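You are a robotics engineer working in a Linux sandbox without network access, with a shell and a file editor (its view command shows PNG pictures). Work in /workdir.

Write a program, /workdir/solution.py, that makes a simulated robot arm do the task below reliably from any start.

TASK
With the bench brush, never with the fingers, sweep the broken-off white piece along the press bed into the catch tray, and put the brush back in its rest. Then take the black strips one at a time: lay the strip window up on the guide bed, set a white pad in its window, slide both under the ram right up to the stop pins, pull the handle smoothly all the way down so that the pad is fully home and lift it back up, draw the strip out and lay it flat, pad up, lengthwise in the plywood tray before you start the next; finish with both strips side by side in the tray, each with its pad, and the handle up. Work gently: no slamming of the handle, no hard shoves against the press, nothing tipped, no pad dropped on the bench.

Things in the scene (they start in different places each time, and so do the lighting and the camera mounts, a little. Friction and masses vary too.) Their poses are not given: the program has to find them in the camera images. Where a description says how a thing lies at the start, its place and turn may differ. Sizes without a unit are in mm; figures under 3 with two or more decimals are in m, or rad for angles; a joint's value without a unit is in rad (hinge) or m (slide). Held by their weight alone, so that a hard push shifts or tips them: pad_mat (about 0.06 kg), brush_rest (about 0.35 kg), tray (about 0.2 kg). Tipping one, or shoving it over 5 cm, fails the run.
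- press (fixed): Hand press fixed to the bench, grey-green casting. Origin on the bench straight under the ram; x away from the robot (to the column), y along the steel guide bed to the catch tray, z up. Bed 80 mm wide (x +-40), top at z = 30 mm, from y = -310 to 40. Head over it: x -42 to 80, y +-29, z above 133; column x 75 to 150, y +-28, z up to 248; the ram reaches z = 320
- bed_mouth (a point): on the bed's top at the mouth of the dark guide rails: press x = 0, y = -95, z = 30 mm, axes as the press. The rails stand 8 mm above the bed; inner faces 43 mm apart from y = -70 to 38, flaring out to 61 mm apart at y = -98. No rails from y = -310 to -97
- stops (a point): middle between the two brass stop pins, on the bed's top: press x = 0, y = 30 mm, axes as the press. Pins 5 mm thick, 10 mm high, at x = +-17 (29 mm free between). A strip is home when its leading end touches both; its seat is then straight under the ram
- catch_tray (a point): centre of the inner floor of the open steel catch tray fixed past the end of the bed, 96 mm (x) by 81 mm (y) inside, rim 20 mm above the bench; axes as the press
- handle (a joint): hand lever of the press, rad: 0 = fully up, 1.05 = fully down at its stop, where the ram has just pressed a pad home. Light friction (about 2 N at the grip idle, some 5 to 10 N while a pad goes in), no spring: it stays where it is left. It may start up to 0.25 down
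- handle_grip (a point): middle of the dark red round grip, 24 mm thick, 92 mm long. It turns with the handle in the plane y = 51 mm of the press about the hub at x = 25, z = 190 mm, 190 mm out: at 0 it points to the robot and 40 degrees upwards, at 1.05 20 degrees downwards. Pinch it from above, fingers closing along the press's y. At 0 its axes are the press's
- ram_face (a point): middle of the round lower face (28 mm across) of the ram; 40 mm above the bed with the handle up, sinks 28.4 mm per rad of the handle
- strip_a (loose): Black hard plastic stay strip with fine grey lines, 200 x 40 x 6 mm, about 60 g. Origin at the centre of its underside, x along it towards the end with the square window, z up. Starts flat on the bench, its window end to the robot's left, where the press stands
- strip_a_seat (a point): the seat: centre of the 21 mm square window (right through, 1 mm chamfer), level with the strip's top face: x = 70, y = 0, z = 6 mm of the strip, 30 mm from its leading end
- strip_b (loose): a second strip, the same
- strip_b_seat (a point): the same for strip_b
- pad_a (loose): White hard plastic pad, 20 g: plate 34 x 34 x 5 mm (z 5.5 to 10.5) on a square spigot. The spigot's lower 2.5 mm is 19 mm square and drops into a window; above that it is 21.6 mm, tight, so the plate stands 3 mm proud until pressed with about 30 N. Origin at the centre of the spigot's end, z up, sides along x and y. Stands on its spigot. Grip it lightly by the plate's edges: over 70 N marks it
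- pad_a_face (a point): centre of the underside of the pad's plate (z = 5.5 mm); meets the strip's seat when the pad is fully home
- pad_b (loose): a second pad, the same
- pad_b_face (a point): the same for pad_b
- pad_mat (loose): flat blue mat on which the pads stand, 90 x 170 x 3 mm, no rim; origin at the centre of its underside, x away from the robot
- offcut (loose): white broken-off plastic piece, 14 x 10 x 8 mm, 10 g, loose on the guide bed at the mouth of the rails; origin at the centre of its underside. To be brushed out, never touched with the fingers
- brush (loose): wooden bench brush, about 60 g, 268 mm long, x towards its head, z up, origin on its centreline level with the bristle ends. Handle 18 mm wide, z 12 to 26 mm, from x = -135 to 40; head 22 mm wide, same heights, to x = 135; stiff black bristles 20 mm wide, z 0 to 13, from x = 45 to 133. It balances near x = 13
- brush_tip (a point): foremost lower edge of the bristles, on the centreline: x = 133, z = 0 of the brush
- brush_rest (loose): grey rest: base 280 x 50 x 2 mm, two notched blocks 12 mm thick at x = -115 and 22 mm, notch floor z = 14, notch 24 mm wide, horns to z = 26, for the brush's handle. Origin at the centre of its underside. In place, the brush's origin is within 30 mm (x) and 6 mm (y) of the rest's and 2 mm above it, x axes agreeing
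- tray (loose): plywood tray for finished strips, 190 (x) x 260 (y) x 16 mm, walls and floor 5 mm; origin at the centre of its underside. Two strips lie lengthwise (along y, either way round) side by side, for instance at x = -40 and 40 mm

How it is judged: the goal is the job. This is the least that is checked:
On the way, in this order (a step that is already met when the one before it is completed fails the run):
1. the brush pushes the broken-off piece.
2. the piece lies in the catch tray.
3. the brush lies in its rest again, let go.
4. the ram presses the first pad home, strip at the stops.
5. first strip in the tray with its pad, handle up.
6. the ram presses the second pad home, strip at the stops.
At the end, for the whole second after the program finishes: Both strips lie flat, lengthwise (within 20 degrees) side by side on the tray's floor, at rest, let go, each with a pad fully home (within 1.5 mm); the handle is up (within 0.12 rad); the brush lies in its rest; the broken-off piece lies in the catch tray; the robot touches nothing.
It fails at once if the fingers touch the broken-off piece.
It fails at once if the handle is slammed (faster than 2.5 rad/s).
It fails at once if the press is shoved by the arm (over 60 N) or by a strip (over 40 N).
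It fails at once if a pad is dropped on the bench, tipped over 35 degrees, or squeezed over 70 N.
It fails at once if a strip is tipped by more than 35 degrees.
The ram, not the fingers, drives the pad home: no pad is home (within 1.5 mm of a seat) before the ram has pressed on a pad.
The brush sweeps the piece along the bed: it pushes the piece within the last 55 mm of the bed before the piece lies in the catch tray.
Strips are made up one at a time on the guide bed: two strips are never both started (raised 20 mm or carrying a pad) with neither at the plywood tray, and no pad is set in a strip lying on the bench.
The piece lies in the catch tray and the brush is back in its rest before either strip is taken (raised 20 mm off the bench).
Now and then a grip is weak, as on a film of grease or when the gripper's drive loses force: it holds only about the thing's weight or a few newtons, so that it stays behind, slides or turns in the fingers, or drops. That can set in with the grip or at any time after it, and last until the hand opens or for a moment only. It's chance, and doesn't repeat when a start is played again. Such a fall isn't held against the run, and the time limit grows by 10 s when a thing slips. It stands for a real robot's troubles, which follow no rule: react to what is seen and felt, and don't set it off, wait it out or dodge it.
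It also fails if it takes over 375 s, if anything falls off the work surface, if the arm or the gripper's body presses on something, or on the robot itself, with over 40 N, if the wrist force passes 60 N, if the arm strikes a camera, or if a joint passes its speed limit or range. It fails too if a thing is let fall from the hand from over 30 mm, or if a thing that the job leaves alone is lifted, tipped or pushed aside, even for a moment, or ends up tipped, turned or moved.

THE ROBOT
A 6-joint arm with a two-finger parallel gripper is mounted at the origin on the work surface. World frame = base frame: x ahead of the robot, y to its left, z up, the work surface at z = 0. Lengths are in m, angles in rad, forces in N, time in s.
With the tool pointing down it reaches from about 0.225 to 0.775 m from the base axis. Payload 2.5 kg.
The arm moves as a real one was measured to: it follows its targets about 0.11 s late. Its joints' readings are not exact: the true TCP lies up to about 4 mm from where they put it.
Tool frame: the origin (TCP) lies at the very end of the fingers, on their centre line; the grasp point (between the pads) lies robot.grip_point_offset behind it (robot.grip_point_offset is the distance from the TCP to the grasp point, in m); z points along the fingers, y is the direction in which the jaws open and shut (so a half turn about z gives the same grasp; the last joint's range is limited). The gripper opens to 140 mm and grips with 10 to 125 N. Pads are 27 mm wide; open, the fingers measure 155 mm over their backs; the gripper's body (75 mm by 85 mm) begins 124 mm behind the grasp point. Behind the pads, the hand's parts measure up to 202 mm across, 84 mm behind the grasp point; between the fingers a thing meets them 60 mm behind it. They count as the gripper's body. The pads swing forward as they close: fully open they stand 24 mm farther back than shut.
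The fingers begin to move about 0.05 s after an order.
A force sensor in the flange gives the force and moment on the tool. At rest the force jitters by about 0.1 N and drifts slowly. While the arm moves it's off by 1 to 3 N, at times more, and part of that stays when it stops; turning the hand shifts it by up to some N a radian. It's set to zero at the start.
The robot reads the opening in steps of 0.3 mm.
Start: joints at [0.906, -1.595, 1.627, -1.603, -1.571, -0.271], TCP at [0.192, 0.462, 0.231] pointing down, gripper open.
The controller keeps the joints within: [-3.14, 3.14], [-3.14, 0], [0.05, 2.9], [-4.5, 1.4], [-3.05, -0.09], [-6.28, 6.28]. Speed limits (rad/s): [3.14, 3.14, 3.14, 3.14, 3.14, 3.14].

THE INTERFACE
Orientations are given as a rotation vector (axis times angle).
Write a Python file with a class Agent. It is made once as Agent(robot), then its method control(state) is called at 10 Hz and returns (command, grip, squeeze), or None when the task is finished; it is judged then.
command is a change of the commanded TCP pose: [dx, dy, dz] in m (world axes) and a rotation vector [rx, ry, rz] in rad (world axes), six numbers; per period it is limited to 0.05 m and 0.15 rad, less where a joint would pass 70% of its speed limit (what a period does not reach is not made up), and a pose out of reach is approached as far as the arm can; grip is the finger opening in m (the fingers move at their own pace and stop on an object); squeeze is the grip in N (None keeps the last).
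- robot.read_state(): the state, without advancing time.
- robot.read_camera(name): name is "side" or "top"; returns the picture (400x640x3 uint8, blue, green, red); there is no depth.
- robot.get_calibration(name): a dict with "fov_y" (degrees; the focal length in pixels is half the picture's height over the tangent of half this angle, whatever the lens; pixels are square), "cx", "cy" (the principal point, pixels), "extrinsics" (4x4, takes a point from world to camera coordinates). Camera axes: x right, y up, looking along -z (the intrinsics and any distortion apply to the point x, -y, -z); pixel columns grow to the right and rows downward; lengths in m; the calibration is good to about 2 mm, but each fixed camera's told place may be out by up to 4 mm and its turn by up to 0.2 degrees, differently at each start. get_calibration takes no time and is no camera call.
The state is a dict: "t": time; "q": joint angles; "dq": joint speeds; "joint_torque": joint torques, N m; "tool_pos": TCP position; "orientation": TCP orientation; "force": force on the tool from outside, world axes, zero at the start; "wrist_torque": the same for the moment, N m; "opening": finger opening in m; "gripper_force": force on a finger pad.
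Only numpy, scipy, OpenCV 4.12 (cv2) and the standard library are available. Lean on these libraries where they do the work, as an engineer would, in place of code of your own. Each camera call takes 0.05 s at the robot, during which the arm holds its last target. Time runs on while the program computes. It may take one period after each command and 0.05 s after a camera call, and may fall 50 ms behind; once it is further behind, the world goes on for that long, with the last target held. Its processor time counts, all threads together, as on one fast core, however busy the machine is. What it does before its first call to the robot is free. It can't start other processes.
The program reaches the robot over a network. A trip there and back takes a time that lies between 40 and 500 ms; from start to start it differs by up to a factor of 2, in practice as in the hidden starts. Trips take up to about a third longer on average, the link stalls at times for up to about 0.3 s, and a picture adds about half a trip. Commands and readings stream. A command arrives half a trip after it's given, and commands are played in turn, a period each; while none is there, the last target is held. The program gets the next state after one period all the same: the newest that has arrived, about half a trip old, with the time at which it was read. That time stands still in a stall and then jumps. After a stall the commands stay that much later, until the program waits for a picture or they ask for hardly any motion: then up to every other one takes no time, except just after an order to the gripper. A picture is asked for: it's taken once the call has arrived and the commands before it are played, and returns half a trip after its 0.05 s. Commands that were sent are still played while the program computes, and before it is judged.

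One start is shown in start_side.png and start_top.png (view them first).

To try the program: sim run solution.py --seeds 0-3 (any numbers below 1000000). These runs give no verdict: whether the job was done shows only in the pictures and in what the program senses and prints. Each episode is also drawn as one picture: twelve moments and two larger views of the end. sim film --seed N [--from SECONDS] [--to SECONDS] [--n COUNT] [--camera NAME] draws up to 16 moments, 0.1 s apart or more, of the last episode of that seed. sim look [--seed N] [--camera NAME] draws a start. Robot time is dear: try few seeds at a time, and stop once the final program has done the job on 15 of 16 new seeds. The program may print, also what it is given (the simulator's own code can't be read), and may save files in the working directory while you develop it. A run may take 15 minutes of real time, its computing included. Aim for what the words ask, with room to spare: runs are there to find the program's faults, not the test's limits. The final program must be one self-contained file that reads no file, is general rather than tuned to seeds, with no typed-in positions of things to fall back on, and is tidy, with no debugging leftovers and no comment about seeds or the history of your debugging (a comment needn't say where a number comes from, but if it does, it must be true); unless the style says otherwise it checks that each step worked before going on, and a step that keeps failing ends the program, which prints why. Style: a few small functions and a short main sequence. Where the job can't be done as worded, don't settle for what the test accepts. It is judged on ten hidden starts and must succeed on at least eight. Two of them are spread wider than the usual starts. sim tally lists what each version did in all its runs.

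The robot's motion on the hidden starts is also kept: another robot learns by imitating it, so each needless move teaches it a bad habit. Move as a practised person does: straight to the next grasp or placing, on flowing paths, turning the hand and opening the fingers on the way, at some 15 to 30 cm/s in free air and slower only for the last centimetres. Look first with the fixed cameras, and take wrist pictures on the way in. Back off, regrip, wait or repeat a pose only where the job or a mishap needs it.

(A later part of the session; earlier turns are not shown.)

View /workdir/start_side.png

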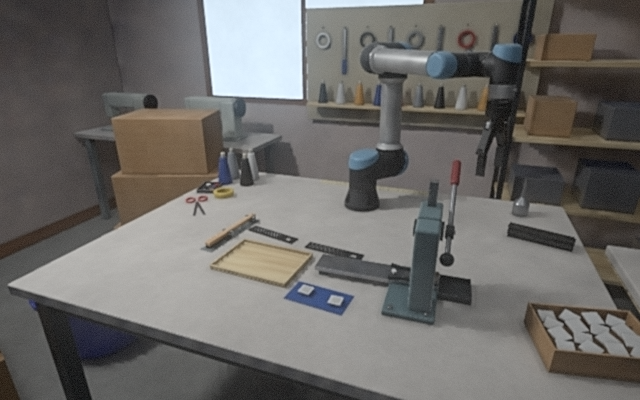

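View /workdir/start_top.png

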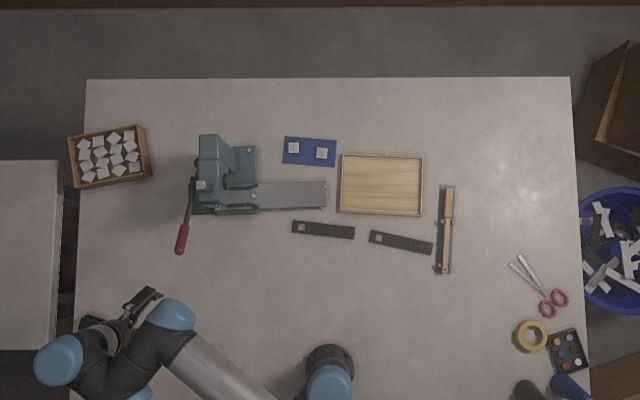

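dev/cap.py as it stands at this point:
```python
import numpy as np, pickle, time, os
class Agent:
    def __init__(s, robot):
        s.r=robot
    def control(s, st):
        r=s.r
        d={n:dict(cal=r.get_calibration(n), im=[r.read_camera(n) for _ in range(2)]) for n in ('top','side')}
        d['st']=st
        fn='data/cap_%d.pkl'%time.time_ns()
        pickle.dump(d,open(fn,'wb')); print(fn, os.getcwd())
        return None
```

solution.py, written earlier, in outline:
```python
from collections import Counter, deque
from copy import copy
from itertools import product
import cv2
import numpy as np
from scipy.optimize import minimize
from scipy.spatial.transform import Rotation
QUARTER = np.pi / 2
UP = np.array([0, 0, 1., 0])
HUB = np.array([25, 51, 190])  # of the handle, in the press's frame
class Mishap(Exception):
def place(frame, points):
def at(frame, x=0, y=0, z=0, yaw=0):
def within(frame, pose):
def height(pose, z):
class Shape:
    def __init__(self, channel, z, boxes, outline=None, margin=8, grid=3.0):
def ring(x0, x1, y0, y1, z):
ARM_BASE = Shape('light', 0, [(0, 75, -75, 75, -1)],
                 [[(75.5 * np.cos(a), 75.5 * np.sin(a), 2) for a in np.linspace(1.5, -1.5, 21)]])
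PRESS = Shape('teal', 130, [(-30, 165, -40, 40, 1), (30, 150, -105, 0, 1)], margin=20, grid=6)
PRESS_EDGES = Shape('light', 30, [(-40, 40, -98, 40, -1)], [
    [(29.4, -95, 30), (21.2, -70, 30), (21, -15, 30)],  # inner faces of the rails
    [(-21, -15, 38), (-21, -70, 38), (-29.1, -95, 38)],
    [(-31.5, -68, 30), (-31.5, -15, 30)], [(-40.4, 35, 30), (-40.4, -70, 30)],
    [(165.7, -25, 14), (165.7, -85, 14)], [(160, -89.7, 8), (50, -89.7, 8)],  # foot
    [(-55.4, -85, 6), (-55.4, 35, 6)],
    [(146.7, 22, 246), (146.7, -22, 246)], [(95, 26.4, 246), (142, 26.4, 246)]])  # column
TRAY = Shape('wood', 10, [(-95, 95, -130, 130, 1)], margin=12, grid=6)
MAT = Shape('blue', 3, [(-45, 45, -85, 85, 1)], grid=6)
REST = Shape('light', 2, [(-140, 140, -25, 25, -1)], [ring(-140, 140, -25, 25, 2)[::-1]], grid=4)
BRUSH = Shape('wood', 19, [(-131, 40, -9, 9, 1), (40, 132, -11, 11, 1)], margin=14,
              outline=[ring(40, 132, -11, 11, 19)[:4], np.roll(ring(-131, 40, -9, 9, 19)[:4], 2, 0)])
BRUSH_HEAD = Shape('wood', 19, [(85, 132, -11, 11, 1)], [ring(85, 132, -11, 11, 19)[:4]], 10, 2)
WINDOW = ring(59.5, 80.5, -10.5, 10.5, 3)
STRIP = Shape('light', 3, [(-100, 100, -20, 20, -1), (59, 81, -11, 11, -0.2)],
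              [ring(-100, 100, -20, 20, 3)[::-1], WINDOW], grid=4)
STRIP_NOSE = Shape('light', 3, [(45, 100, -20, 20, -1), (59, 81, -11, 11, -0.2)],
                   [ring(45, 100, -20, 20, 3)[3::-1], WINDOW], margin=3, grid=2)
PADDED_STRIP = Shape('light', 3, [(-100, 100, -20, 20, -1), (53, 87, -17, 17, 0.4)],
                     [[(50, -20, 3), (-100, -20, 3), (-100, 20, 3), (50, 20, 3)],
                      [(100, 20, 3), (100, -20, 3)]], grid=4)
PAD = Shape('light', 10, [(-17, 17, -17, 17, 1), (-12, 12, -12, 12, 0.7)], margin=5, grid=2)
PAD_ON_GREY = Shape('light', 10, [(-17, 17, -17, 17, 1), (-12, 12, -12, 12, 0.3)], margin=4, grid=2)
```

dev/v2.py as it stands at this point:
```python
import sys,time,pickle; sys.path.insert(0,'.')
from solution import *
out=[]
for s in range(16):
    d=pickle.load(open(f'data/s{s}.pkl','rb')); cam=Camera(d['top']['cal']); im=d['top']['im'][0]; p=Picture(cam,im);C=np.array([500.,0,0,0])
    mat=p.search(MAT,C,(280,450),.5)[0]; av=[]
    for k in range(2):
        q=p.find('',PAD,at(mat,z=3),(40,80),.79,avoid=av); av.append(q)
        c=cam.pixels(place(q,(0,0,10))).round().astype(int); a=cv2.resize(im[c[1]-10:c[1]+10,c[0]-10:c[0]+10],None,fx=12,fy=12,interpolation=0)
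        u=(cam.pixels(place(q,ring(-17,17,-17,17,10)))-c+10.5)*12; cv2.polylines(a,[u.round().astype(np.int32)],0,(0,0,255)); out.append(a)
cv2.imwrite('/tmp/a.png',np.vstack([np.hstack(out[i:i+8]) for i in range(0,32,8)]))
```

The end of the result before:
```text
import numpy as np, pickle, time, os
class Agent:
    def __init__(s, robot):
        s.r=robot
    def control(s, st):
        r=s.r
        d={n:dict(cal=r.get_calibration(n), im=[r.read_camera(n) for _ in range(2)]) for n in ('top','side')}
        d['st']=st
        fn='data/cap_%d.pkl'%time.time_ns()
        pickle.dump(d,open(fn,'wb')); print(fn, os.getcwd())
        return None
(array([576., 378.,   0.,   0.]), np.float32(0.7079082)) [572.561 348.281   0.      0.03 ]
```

```bash
cd /workdir && sed -i 's/range(2)/range(1)/' dev/cap.py && sim run dev/cap.py --seeds 24-63 > /tmp/cap.txt; head -4 /tmp/cap.txt; python3 - <<'E'
import re,os
t=open('/tmp/cap.txt').read()
for s,f in re.findall(r'seed (\d+): ran.*?(data/cap_\d+\.pkl)',t,re.S): os.rename(f,f'data/s{s}.pkl')
E
cat > /tmp/pc.py <<'E'
import sys,pickle,numpy as np,time,cv2
sys.path.insert(0,'/workdir')
from solution import *
np.set_printoptions(suppress=True,precision=2,linewidth=250)
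M=[]; s0=Picture.search
def se(s,sh,*a,**k):
    r=s0(s,sh,*a,**k); M.append(r); return r
Picture.search=se
T=[]
for s in range(64):
    D=pickle.load(open(f'data/s{s}.pkl','rb')); M.clear(); t=time.process_time()
    top=Picture(Camera(D['top']['cal']),D['top']['im'][0]); side=Picture(Camera(D['side']['cal']),D['side']['im'][0])
    try: sc=Scene(top,side)
    except Mishap as e: print(s,'FAIL',e); continue
    print(s,'%.2fs'%(time.process_time()-t),'press',sc.press[[0,1,3]],'rough',(M[0][0]-sc.press)[:2].round(),'edge %.0f'%top.edge_score(PRESS_EDGES)(sc.press),'h %.2f %.1f'%(sc.handle,sc.handle_aside),np.array([m for _,m in M]),'side',(M[-1][0]-sc.pads[0])[:2].round())
    if s>=24:
        k=2; im=cv2.resize(top.image,None,fx=k,fy=k)
        for sh,p in [(PRESS_EDGES,sc.press),(TRAY,sc.tray),(MAT,sc.mat),(BRUSH,sc.brush),(PIECE,sc.piece)]+[(STRIP,p) for p in sc.strips]+[(PAD,p) for p in sc.pads]:
            for l in top.camera.pixels(place(p,sh.points)): cv2.polylines(im,[(l*k+.5).round().astype(np.int32)],False,(0,255,0),1)
        im=im[170:590,220:1060].copy(); cv2.putText(im,str(s),(5,25),0,.9,(0,255,255),2); T.append(cv2.resize(im,(500,250),interpolation=cv2.INTER_AREA))
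for j in range(2): cv2.imwrite(f'/tmp/m{j}.png',np.vstack([np.hstack(T[20*j+i:20*j+i+4]) for i in range(0,20,4)]))
E
OMP_NUM_THREADS=1 python3 /tmp/pc.py
```

```text
seed 24: ran (1.88 s)
  peaks (forces smoothed over 0.04 s; joint_speed as a share of its limit): {'wrist_N': 0.02, 'joint_speed': 0.0}
  printed:
    data/cap_1799218976362026667.pkl /workdir
0 0.76s press [494.78 178.75  -0.04] rough [-3.  7.] edge 765 h 0.06 2.8 [0.78 0.88 0.94 0.68 0.88 0.95 0.97 0.92 0.94 0.93] side [0. 0.]
1 0.72s press [523.54 353.65   0.03] rough [-2. 30.] edge 751 h 0.22 0.0 [0.68 0.89 0.94 0.68 0.85 0.96 0.96 0.93 0.96 0.92] side [2. 1.]
2 0.71s press [507.24 277.92  -0.04] rough [ 3. 10.] edge 902 h 0.15 2.2 [0.78 0.7  0.94 0.67 0.87 0.96 0.95 0.93 0.95 0.93] side [10.  6.]
3 0.73s press [549.21 266.1    0.  ] rough [ 3. 16.] edge 928 h 0.16 2.2 [0.77 0.84 0.93 0.69 0.84 0.98 0.95 0.87 0.95 0.92] side [1. 3.]
4 0.69s press [555.94 239.1   -0.04] rough [-4. 13.] edge 652 h 0.17 1.4 [0.73 0.91 0.94 0.66 0.89 0.95 0.97 0.9  0.97 0.95] side [4. 0.]
5 0.72s press [521.24 333.84  -0.02] rough [ 1. 20.] edge 926 h 0.19 1.8 [0.75 0.8  0.94 0.69 0.88 0.97 0.97 0.93 0.95 0.92] side [4. 2.]
6 0.69s press [529.43 240.69  -0.01] rough [ 5. 17.] edge 648 h 0.21 3.2 [0.78 0.89 0.95 0.65 0.89 0.93 0.97 0.93 0.95 0.93] side [2. 1.]
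7 0.70s press [532.02 308.06  -0.03] rough [ 2. 22.] edge 781 h 0.21 1.6 [0.73 0.79 0.94 0.69 0.87 0.94 0.97 0.93 0.96 0.86] side [ 3. -3.]
8 0.70s press [570.16 302.95   0.03] rough [-0. 21.] edge 781 h 0.18 1.2 [0.74 0.91 0.95 0.68 0.83 0.98 0.96 0.97 0.96 0.93] side [-1. -3.]
9 0.70s press [526.21 251.7    0.04] rough [ 2. 18.] edge 853 h 0.13 3.4 [0.76 0.56 0.94 0.71 0.87 0.95 0.96 0.95 0.95 0.95] side [6. 2.]
10 0.69s press [574.77 284.54  -0.03] rough [ 1. 21.] edge 631 h 0.16 2.4 [0.72 0.9  0.95 0.69 0.84 0.92 0.97 0.92 0.95 0.94] side [-1.  4.]
11 0.70s press [520.11 294.54  -0.05] rough [ 2. 17.] edge 744 h 0.04 1.6 [0.74 0.93 0.94 0.67 0.87 0.93 0.97 0.92 0.96 0.88] side [-1. -6.]
12 0.67s press [574.53 298.07  -0.03] rough [ 1. 14.] edge 855 h 0.07 1.2 [0.74 0.82 0.93 0.68 0.88 0.96 0.96 0.94 0.95 0.95] side [ 2. -1.]
13 0.67s press [592.16 318.77  -0.02] rough [ 2. 23.] edge 946 h 0.10 3.8 [0.72 0.6  0.95 0.68 0.89 0.97 0.97 0.94 0.96 0.96] side [-6. -2.]
14 0.67s press [552.39 236.86   0.04] rough [-0. 15.] edge 846 h 0.03 1.8 [0.81 0.9  0.94 0.66 0.85 0.96 0.96 0.93 0.96 0.92] side [ 3. -4.]
15 0.68s press [547.12 275.62  -0.05] rough [-1. 12.] edge 871 h 0.09 0.8 [0.75 0.78 0.92 0.67 0.9  0.96 0.96 0.93 0.95 0.93] side [-1.  4.]
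16 0.68s press [560.43 247.14  -0.03] rough [-2. 11.] edge 768 h 0.02 -0.2 [0.74 0.9  0.93 0.68 0.88 0.97 0.96 0.91 0.95 0.93] side [ 5. -4.]
17 0.72s press [529.26 311.67  -0.01] rough [ 5. 24.] edge 781 h 0.11 3.6 [0.75 0.79 0.95 0.65 0.9  0.93 0.96 0.9  0.95 0.94] side [-0. -2.]
18 0.68s press [588.07 302.5   -0.06] rough [-0. 21.] edge 687 h 0.02 -1.2 [0.63 0.9  0.93 0.72 0.92 0.94 0.97 0.89 0.95 0.96] side [4. 4.]
19 0.68s press [555.03 286.8   -0.05] rough [-3. 13.] edge 728 h 0.20 0.2 [0.74 0.91 0.94 0.67 0.89 0.93 0.95 0.92 0.94 0.93] side [ 6. -3.]
20 0.69s press [526.63 281.01   0.  ] rough [ 1. 13.] edge 796 h 0.05 1.8 [0.79 0.83 0.92 0.71 0.91 0.95 0.95 0.89 0.95 0.94] side [ 3. -3.]
21 0.68s press [545.12 359.69  -0.04] rough [ 7. 30.] edge 833 h 0.03 2.4 [0.72 0.7  0.93 0.69 0.9  0.95 0.95 0.94 0.94 0.93] side [2. 2.]
22 0.70s press [563.01 301.34   0.01] rough [ 1. 29.] edge 755 h 0.00 2.2 [0.72 0.39 0.95 0.7  0.9  0.94 0.97 0.93 0.95 0.91] side [-2. -1.]
23 0.71s press [518.55 234.99  -0.04] rough [ 3. 11.] edge 847 h 0.02 1.0 [0.81 0.86 0.93 0.7  0.88 0.94 0.97 0.92 0.96 0.89] side [-2. -2.]
24 0.72s press [522.87 220.25  -0.  ] rough [-1. 14.] edge 977 h 0.06 -0.2 [0.8  0.62 0.95 0.69 0.82 0.96 0.97 0.96 0.95 0.91] side [ 5. -4.]
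25 0.74s press [585.   296.65  -0.01] rough [ 3. 21.] edge 592 h 0.12 1.0 [0.71 0.83 0.94 0.67 0.9  0.96 0.95 0.95 0.95 0.94] side [0. 2.]
26 0.75s press [510.65 304.84   0.03] rough [-1. 19.] edge 686 h 0.00 3.0 [0.78 0.92 0.94 0.68 0.92 0.94 0.97 0.94 0.96 0.95] side [6. 1.]
27 0.74s press [545.86 256.58  -0.01] rough [ 0. 13.] edge 772 h 0.23 2.0 [0.77 0.87 0.93 0.68 0.87 0.93 0.96 0.93 0.95 0.88] side [1. 3.]
28 0.73s press [571.14 285.48  -0.04] rough [ 5. 15.] edge 739 h 0.22 1.2 [0.75 0.82 0.92 0.69 0.87 0.97 0.96 0.91 0.95 0.92] side [4. 1.]
29 0.72s press [560.94 279.42  -0.02] rough [ 3. 15.] edge 987 h 0.15 1.2 [0.74 0.7  0.95 0.66 0.81 0.96 0.97 0.94 0.96 0.94] side [2. 1.]
30 0.75s press [536.4  240.65   0.01] rough [ 4. 17.] edge 924 h 0.21 0.8 [0.8  0.78 0.94 0.68 0.87 0.98 0.96 0.95 0.96 0.92] side [ 2. -7.]
31 0.72s press [518.95 210.25  -0.  ] rough [ 3. 12.] edge 679 h 0.11 1.6 [0.82 0.92 0.93 0.66 0.89 0.95 0.97 0.92 0.96 0.95] side [-5. -5.]
32 0.76s press [520.77 245.98  -0.03] rough [ 1. 12.] edge 922 h 0.18 -0.2 [0.79 0.7  0.96 0.69 0.87 0.96 0.96 0.93 0.96 0.9 ] side [-3. -1.]
33 0.73s press [537.74 325.86  -0.02] rough [ 2. 28.] edge 659 h 0.15 1.8 [0.75 0.88 0.93 0.66 0.91 0.93 0.96 0.92 0.95 0.94] side [1. 2.]
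34 0.72s press [498.52 308.97   0.02] rough [ 5. 21.] edge 670 h 0.12 0.8 [0.8  0.84 0.95 0.65 0.89 0.96 0.95 0.94 0.95 0.93] side [-2.  2.]
35 0.71s press [501.86 253.58   0.05] rough [ 2. 16.] edge 514 h 0.22 2.6 [0.8  0.83 0.95 0.67 0.93 0.95 0.97 0.88 0.96 0.87] side [-1.  2.]
36 0.70s press [563.53 270.62  -0.01] rough [ 0. 11.] edge 819 h 0.02 0.6 [0.74 0.87 0.95 0.66 0.92 0.94 0.94 0.93 0.94 0.93] side [-5. -3.]
37 0.71s press [565.41 305.62   0.02] rough [-1. 18.] edge 797 h 0.09 1.2 [0.72 0.63 0.94 0.69 0.89 0.95 0.97 0.93 0.96 0.94] side [ 1. -2.]
38 0.73s press [507.07 175.47   0.02] rough [ 3. 11.] edge 609 h 0.06 -0.2 [0.83 0.84 0.94 0.7  0.89 0.9  0.98 0.89 0.96 0.92] side [2. 4.]
39 0.75s press [495.81 244.44  -0.02] rough [-4. 14.] edge 894 h 0.16 1.4 [0.78 0.73 0.9  0.67 0.88 0.97 0.96 0.97 0.96 0.92] side [ 2. -2.]
40 0.73s press [522.18 254.67  -0.05] rough [-0. 15.] edge 809 h 0.11 0.6 [0.75 0.51 0.94 0.7  0.87 0.95 0.97 0.93 0.96 0.94] side [4. 4.]
41 0.71s press [549.87 306.41   0.04] rough [ 2. 24.] edge 741 h 0.05 1.6 [0.75 0.87 0.94 0.64 0.93 0.95 0.95 0.9  0.94 0.93] side [-3. -4.]
42 0.72s press [589.94 285.33   0.03] rough [ 4. 15.] edge 686 h 0.18 2.4 [0.73 0.85 0.93 0.68 0.88 0.93 0.96 0.92 0.95 0.94] side [2. 1.]
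43 0.72s press [546.85 345.5    0.05] rough [ 5. 33.] edge 776 h 0.00 4.6 [0.7  0.93 0.95 0.67 0.9  0.95 0.98 0.93 0.97 0.94] side [3. 3.]
44 0.73s press [533.96 300.85   0.04] rough [ 0. 11.] edge 926 h 0.08 1.2 [0.75 0.76 0.96 0.67 0.85 0.93 0.97 0.93 0.95 0.93] side [ 6. -2.]
45 0.80s press [532.32 226.73   0.03] rough [ 2. 19.] edge 696 h 0.24 2.2 [0.76 0.94 0.95 0.68 0.85 0.94 0.98 0.91 0.95 0.93] side [0. 0.]
46 0.74s press [572.96 322.96   0.01] rough [ 3. 25.] edge 545 h 0.04 1.2 [0.7  0.91 0.95 0.69 0.86 0.93 0.97 0.91 0.96 0.93] side [2. 1.]
47 0.77s press [553.06 369.93  -0.04] rough [ 5. 32.] edge 752 h 0.23 2.0 [0.7  0.71 0.94 0.69 0.84 0.92 0.97 0.92 0.95 0.92] side [2. 4.]
48 0.75s press [525.95 216.66   0.01] rough [ 2. 11.] edge 848 h 0.06 0.0 [0.78 0.76 0.93 0.69 0.89 0.95 0.97 0.84 0.97 0.89] side [1. 2.]
49 0.77s press [518.95 314.29   0.01] rough [ 3. 28.] edge 568 h 0.04 3.8 [0.72 0.83 0.94 0.69 0.89 0.92 0.95 0.92 0.94 0.92] side [5. 4.]
50 0.76s press [556.29 270.46   0.06] rough [ 2. 24.] edge 852 h 0.19 2.4 [0.76 0.93 0.94 0.66 0.87 0.96 0.96 0.95 0.94 0.93] side [6. 2.]
51 0.79s press [570.13 283.78  -0.04] rough [-0. 16.] edge 740 h 0.18 0.6 [0.7  0.9  0.92 0.67 0.88 0.93 0.97 0.92 0.97 0.94] side [-4.  2.]
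52 0.80s press [541.32 224.78  -0.05] rough [-1.  9.] edge 873 h 0.24 -0.2 [0.8  0.87 0.94 0.68 0.85 0.97 0.97 0.95 0.97 0.94] side [4. 4.]
53 0.81s press [560.54 331.94   0.05] rough [ 3. 28.] edge 886 h 0.11 2.2 [0.76 0.86 0.94 0.69 0.91 0.97 0.97 0.93 0.96 0.9 ] side [-4. -5.]
54 0.78s press [552.18 342.07   0.01] rough [ 6. 24.] edge 669 h 0.20 3.0 [0.69 0.92 0.95 0.64 0.9  0.93 0.96 0.9  0.95 0.95] side [-6.  1.]
55 0.77s press [547.41 242.89  -0.04] rough [-1.  9.] edge 629 h 0.20 0.0 [0.77 0.92 0.95 0.66 0.85 0.95 0.94 0.94 0.94 0.92] side [2. 1.]
56 0.72s press [560.69 226.7    0.03] rough [ 3. 19.] edge 729 h 0.08 3.0 [0.76 0.89 0.94 0.69 0.8  0.97 0.95 0.95 0.95 0.94] side [5. 5.]
57 0.74s press [532.29 296.79  -0.03] rough [ 2. 15.] edge 756 h 0.05 -0.2 [0.75 0.91 0.94 0.69 0.87 0.96 0.97 0.95 0.96 0.96] side [ 0. -2.]
58 0.74s press [567.4  283.38  -0.03] rough [ 3. 17.] edge 619 h 0.11 0.6 [0.69 0.84 0.94 0.66 0.93 0.92 0.97 0.92 0.96 0.91] side [6. 0.]
59 0.74s press [510.65 289.81  -0.02] rough [ 5. 22.] edge 586 h 0.06 3.0 [0.67 0.46 0.95 0.69 0.88 0.95 0.97 0.77 0.96 0.89] side [-1.  4.]
60 0.74s press [532.75 205.68   0.05] rough [ 1. 16.] edge 799 h 0.09 1.0 [0.83 0.86 0.94 0.7  0.9  0.96 0.96 0.94 0.95 0.9 ] side [3. 4.]
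61 0.73s press [538.03 251.97   0.02] rough [ 2. 18.] edge 829 h 0.20 1.6 [0.75 0.76 0.93 0.71 0.86 0.96 0.97 0.93 0.95 0.94] side [-4. -3.]
62 0.73s press [548.69 372.2   -0.03] rough [ 3. 30.] edge 704 h 0.05 1.2 [0.68 0.91 0.94 0.69 0.93 0.93 0.97 0.92 0.96 0.93] side [3. 1.]
63 0.75s press [537.27 247.27   0.  ] rough [ 3. 17.] edge 594 h 0.07 2.8 [0.76 0.82 0.95 0.69 0.87 0.93 0.96 0.88 0.95 0.93] side [0. 4.]
```

View /tmp/m0.png

View /tmp/m1.png

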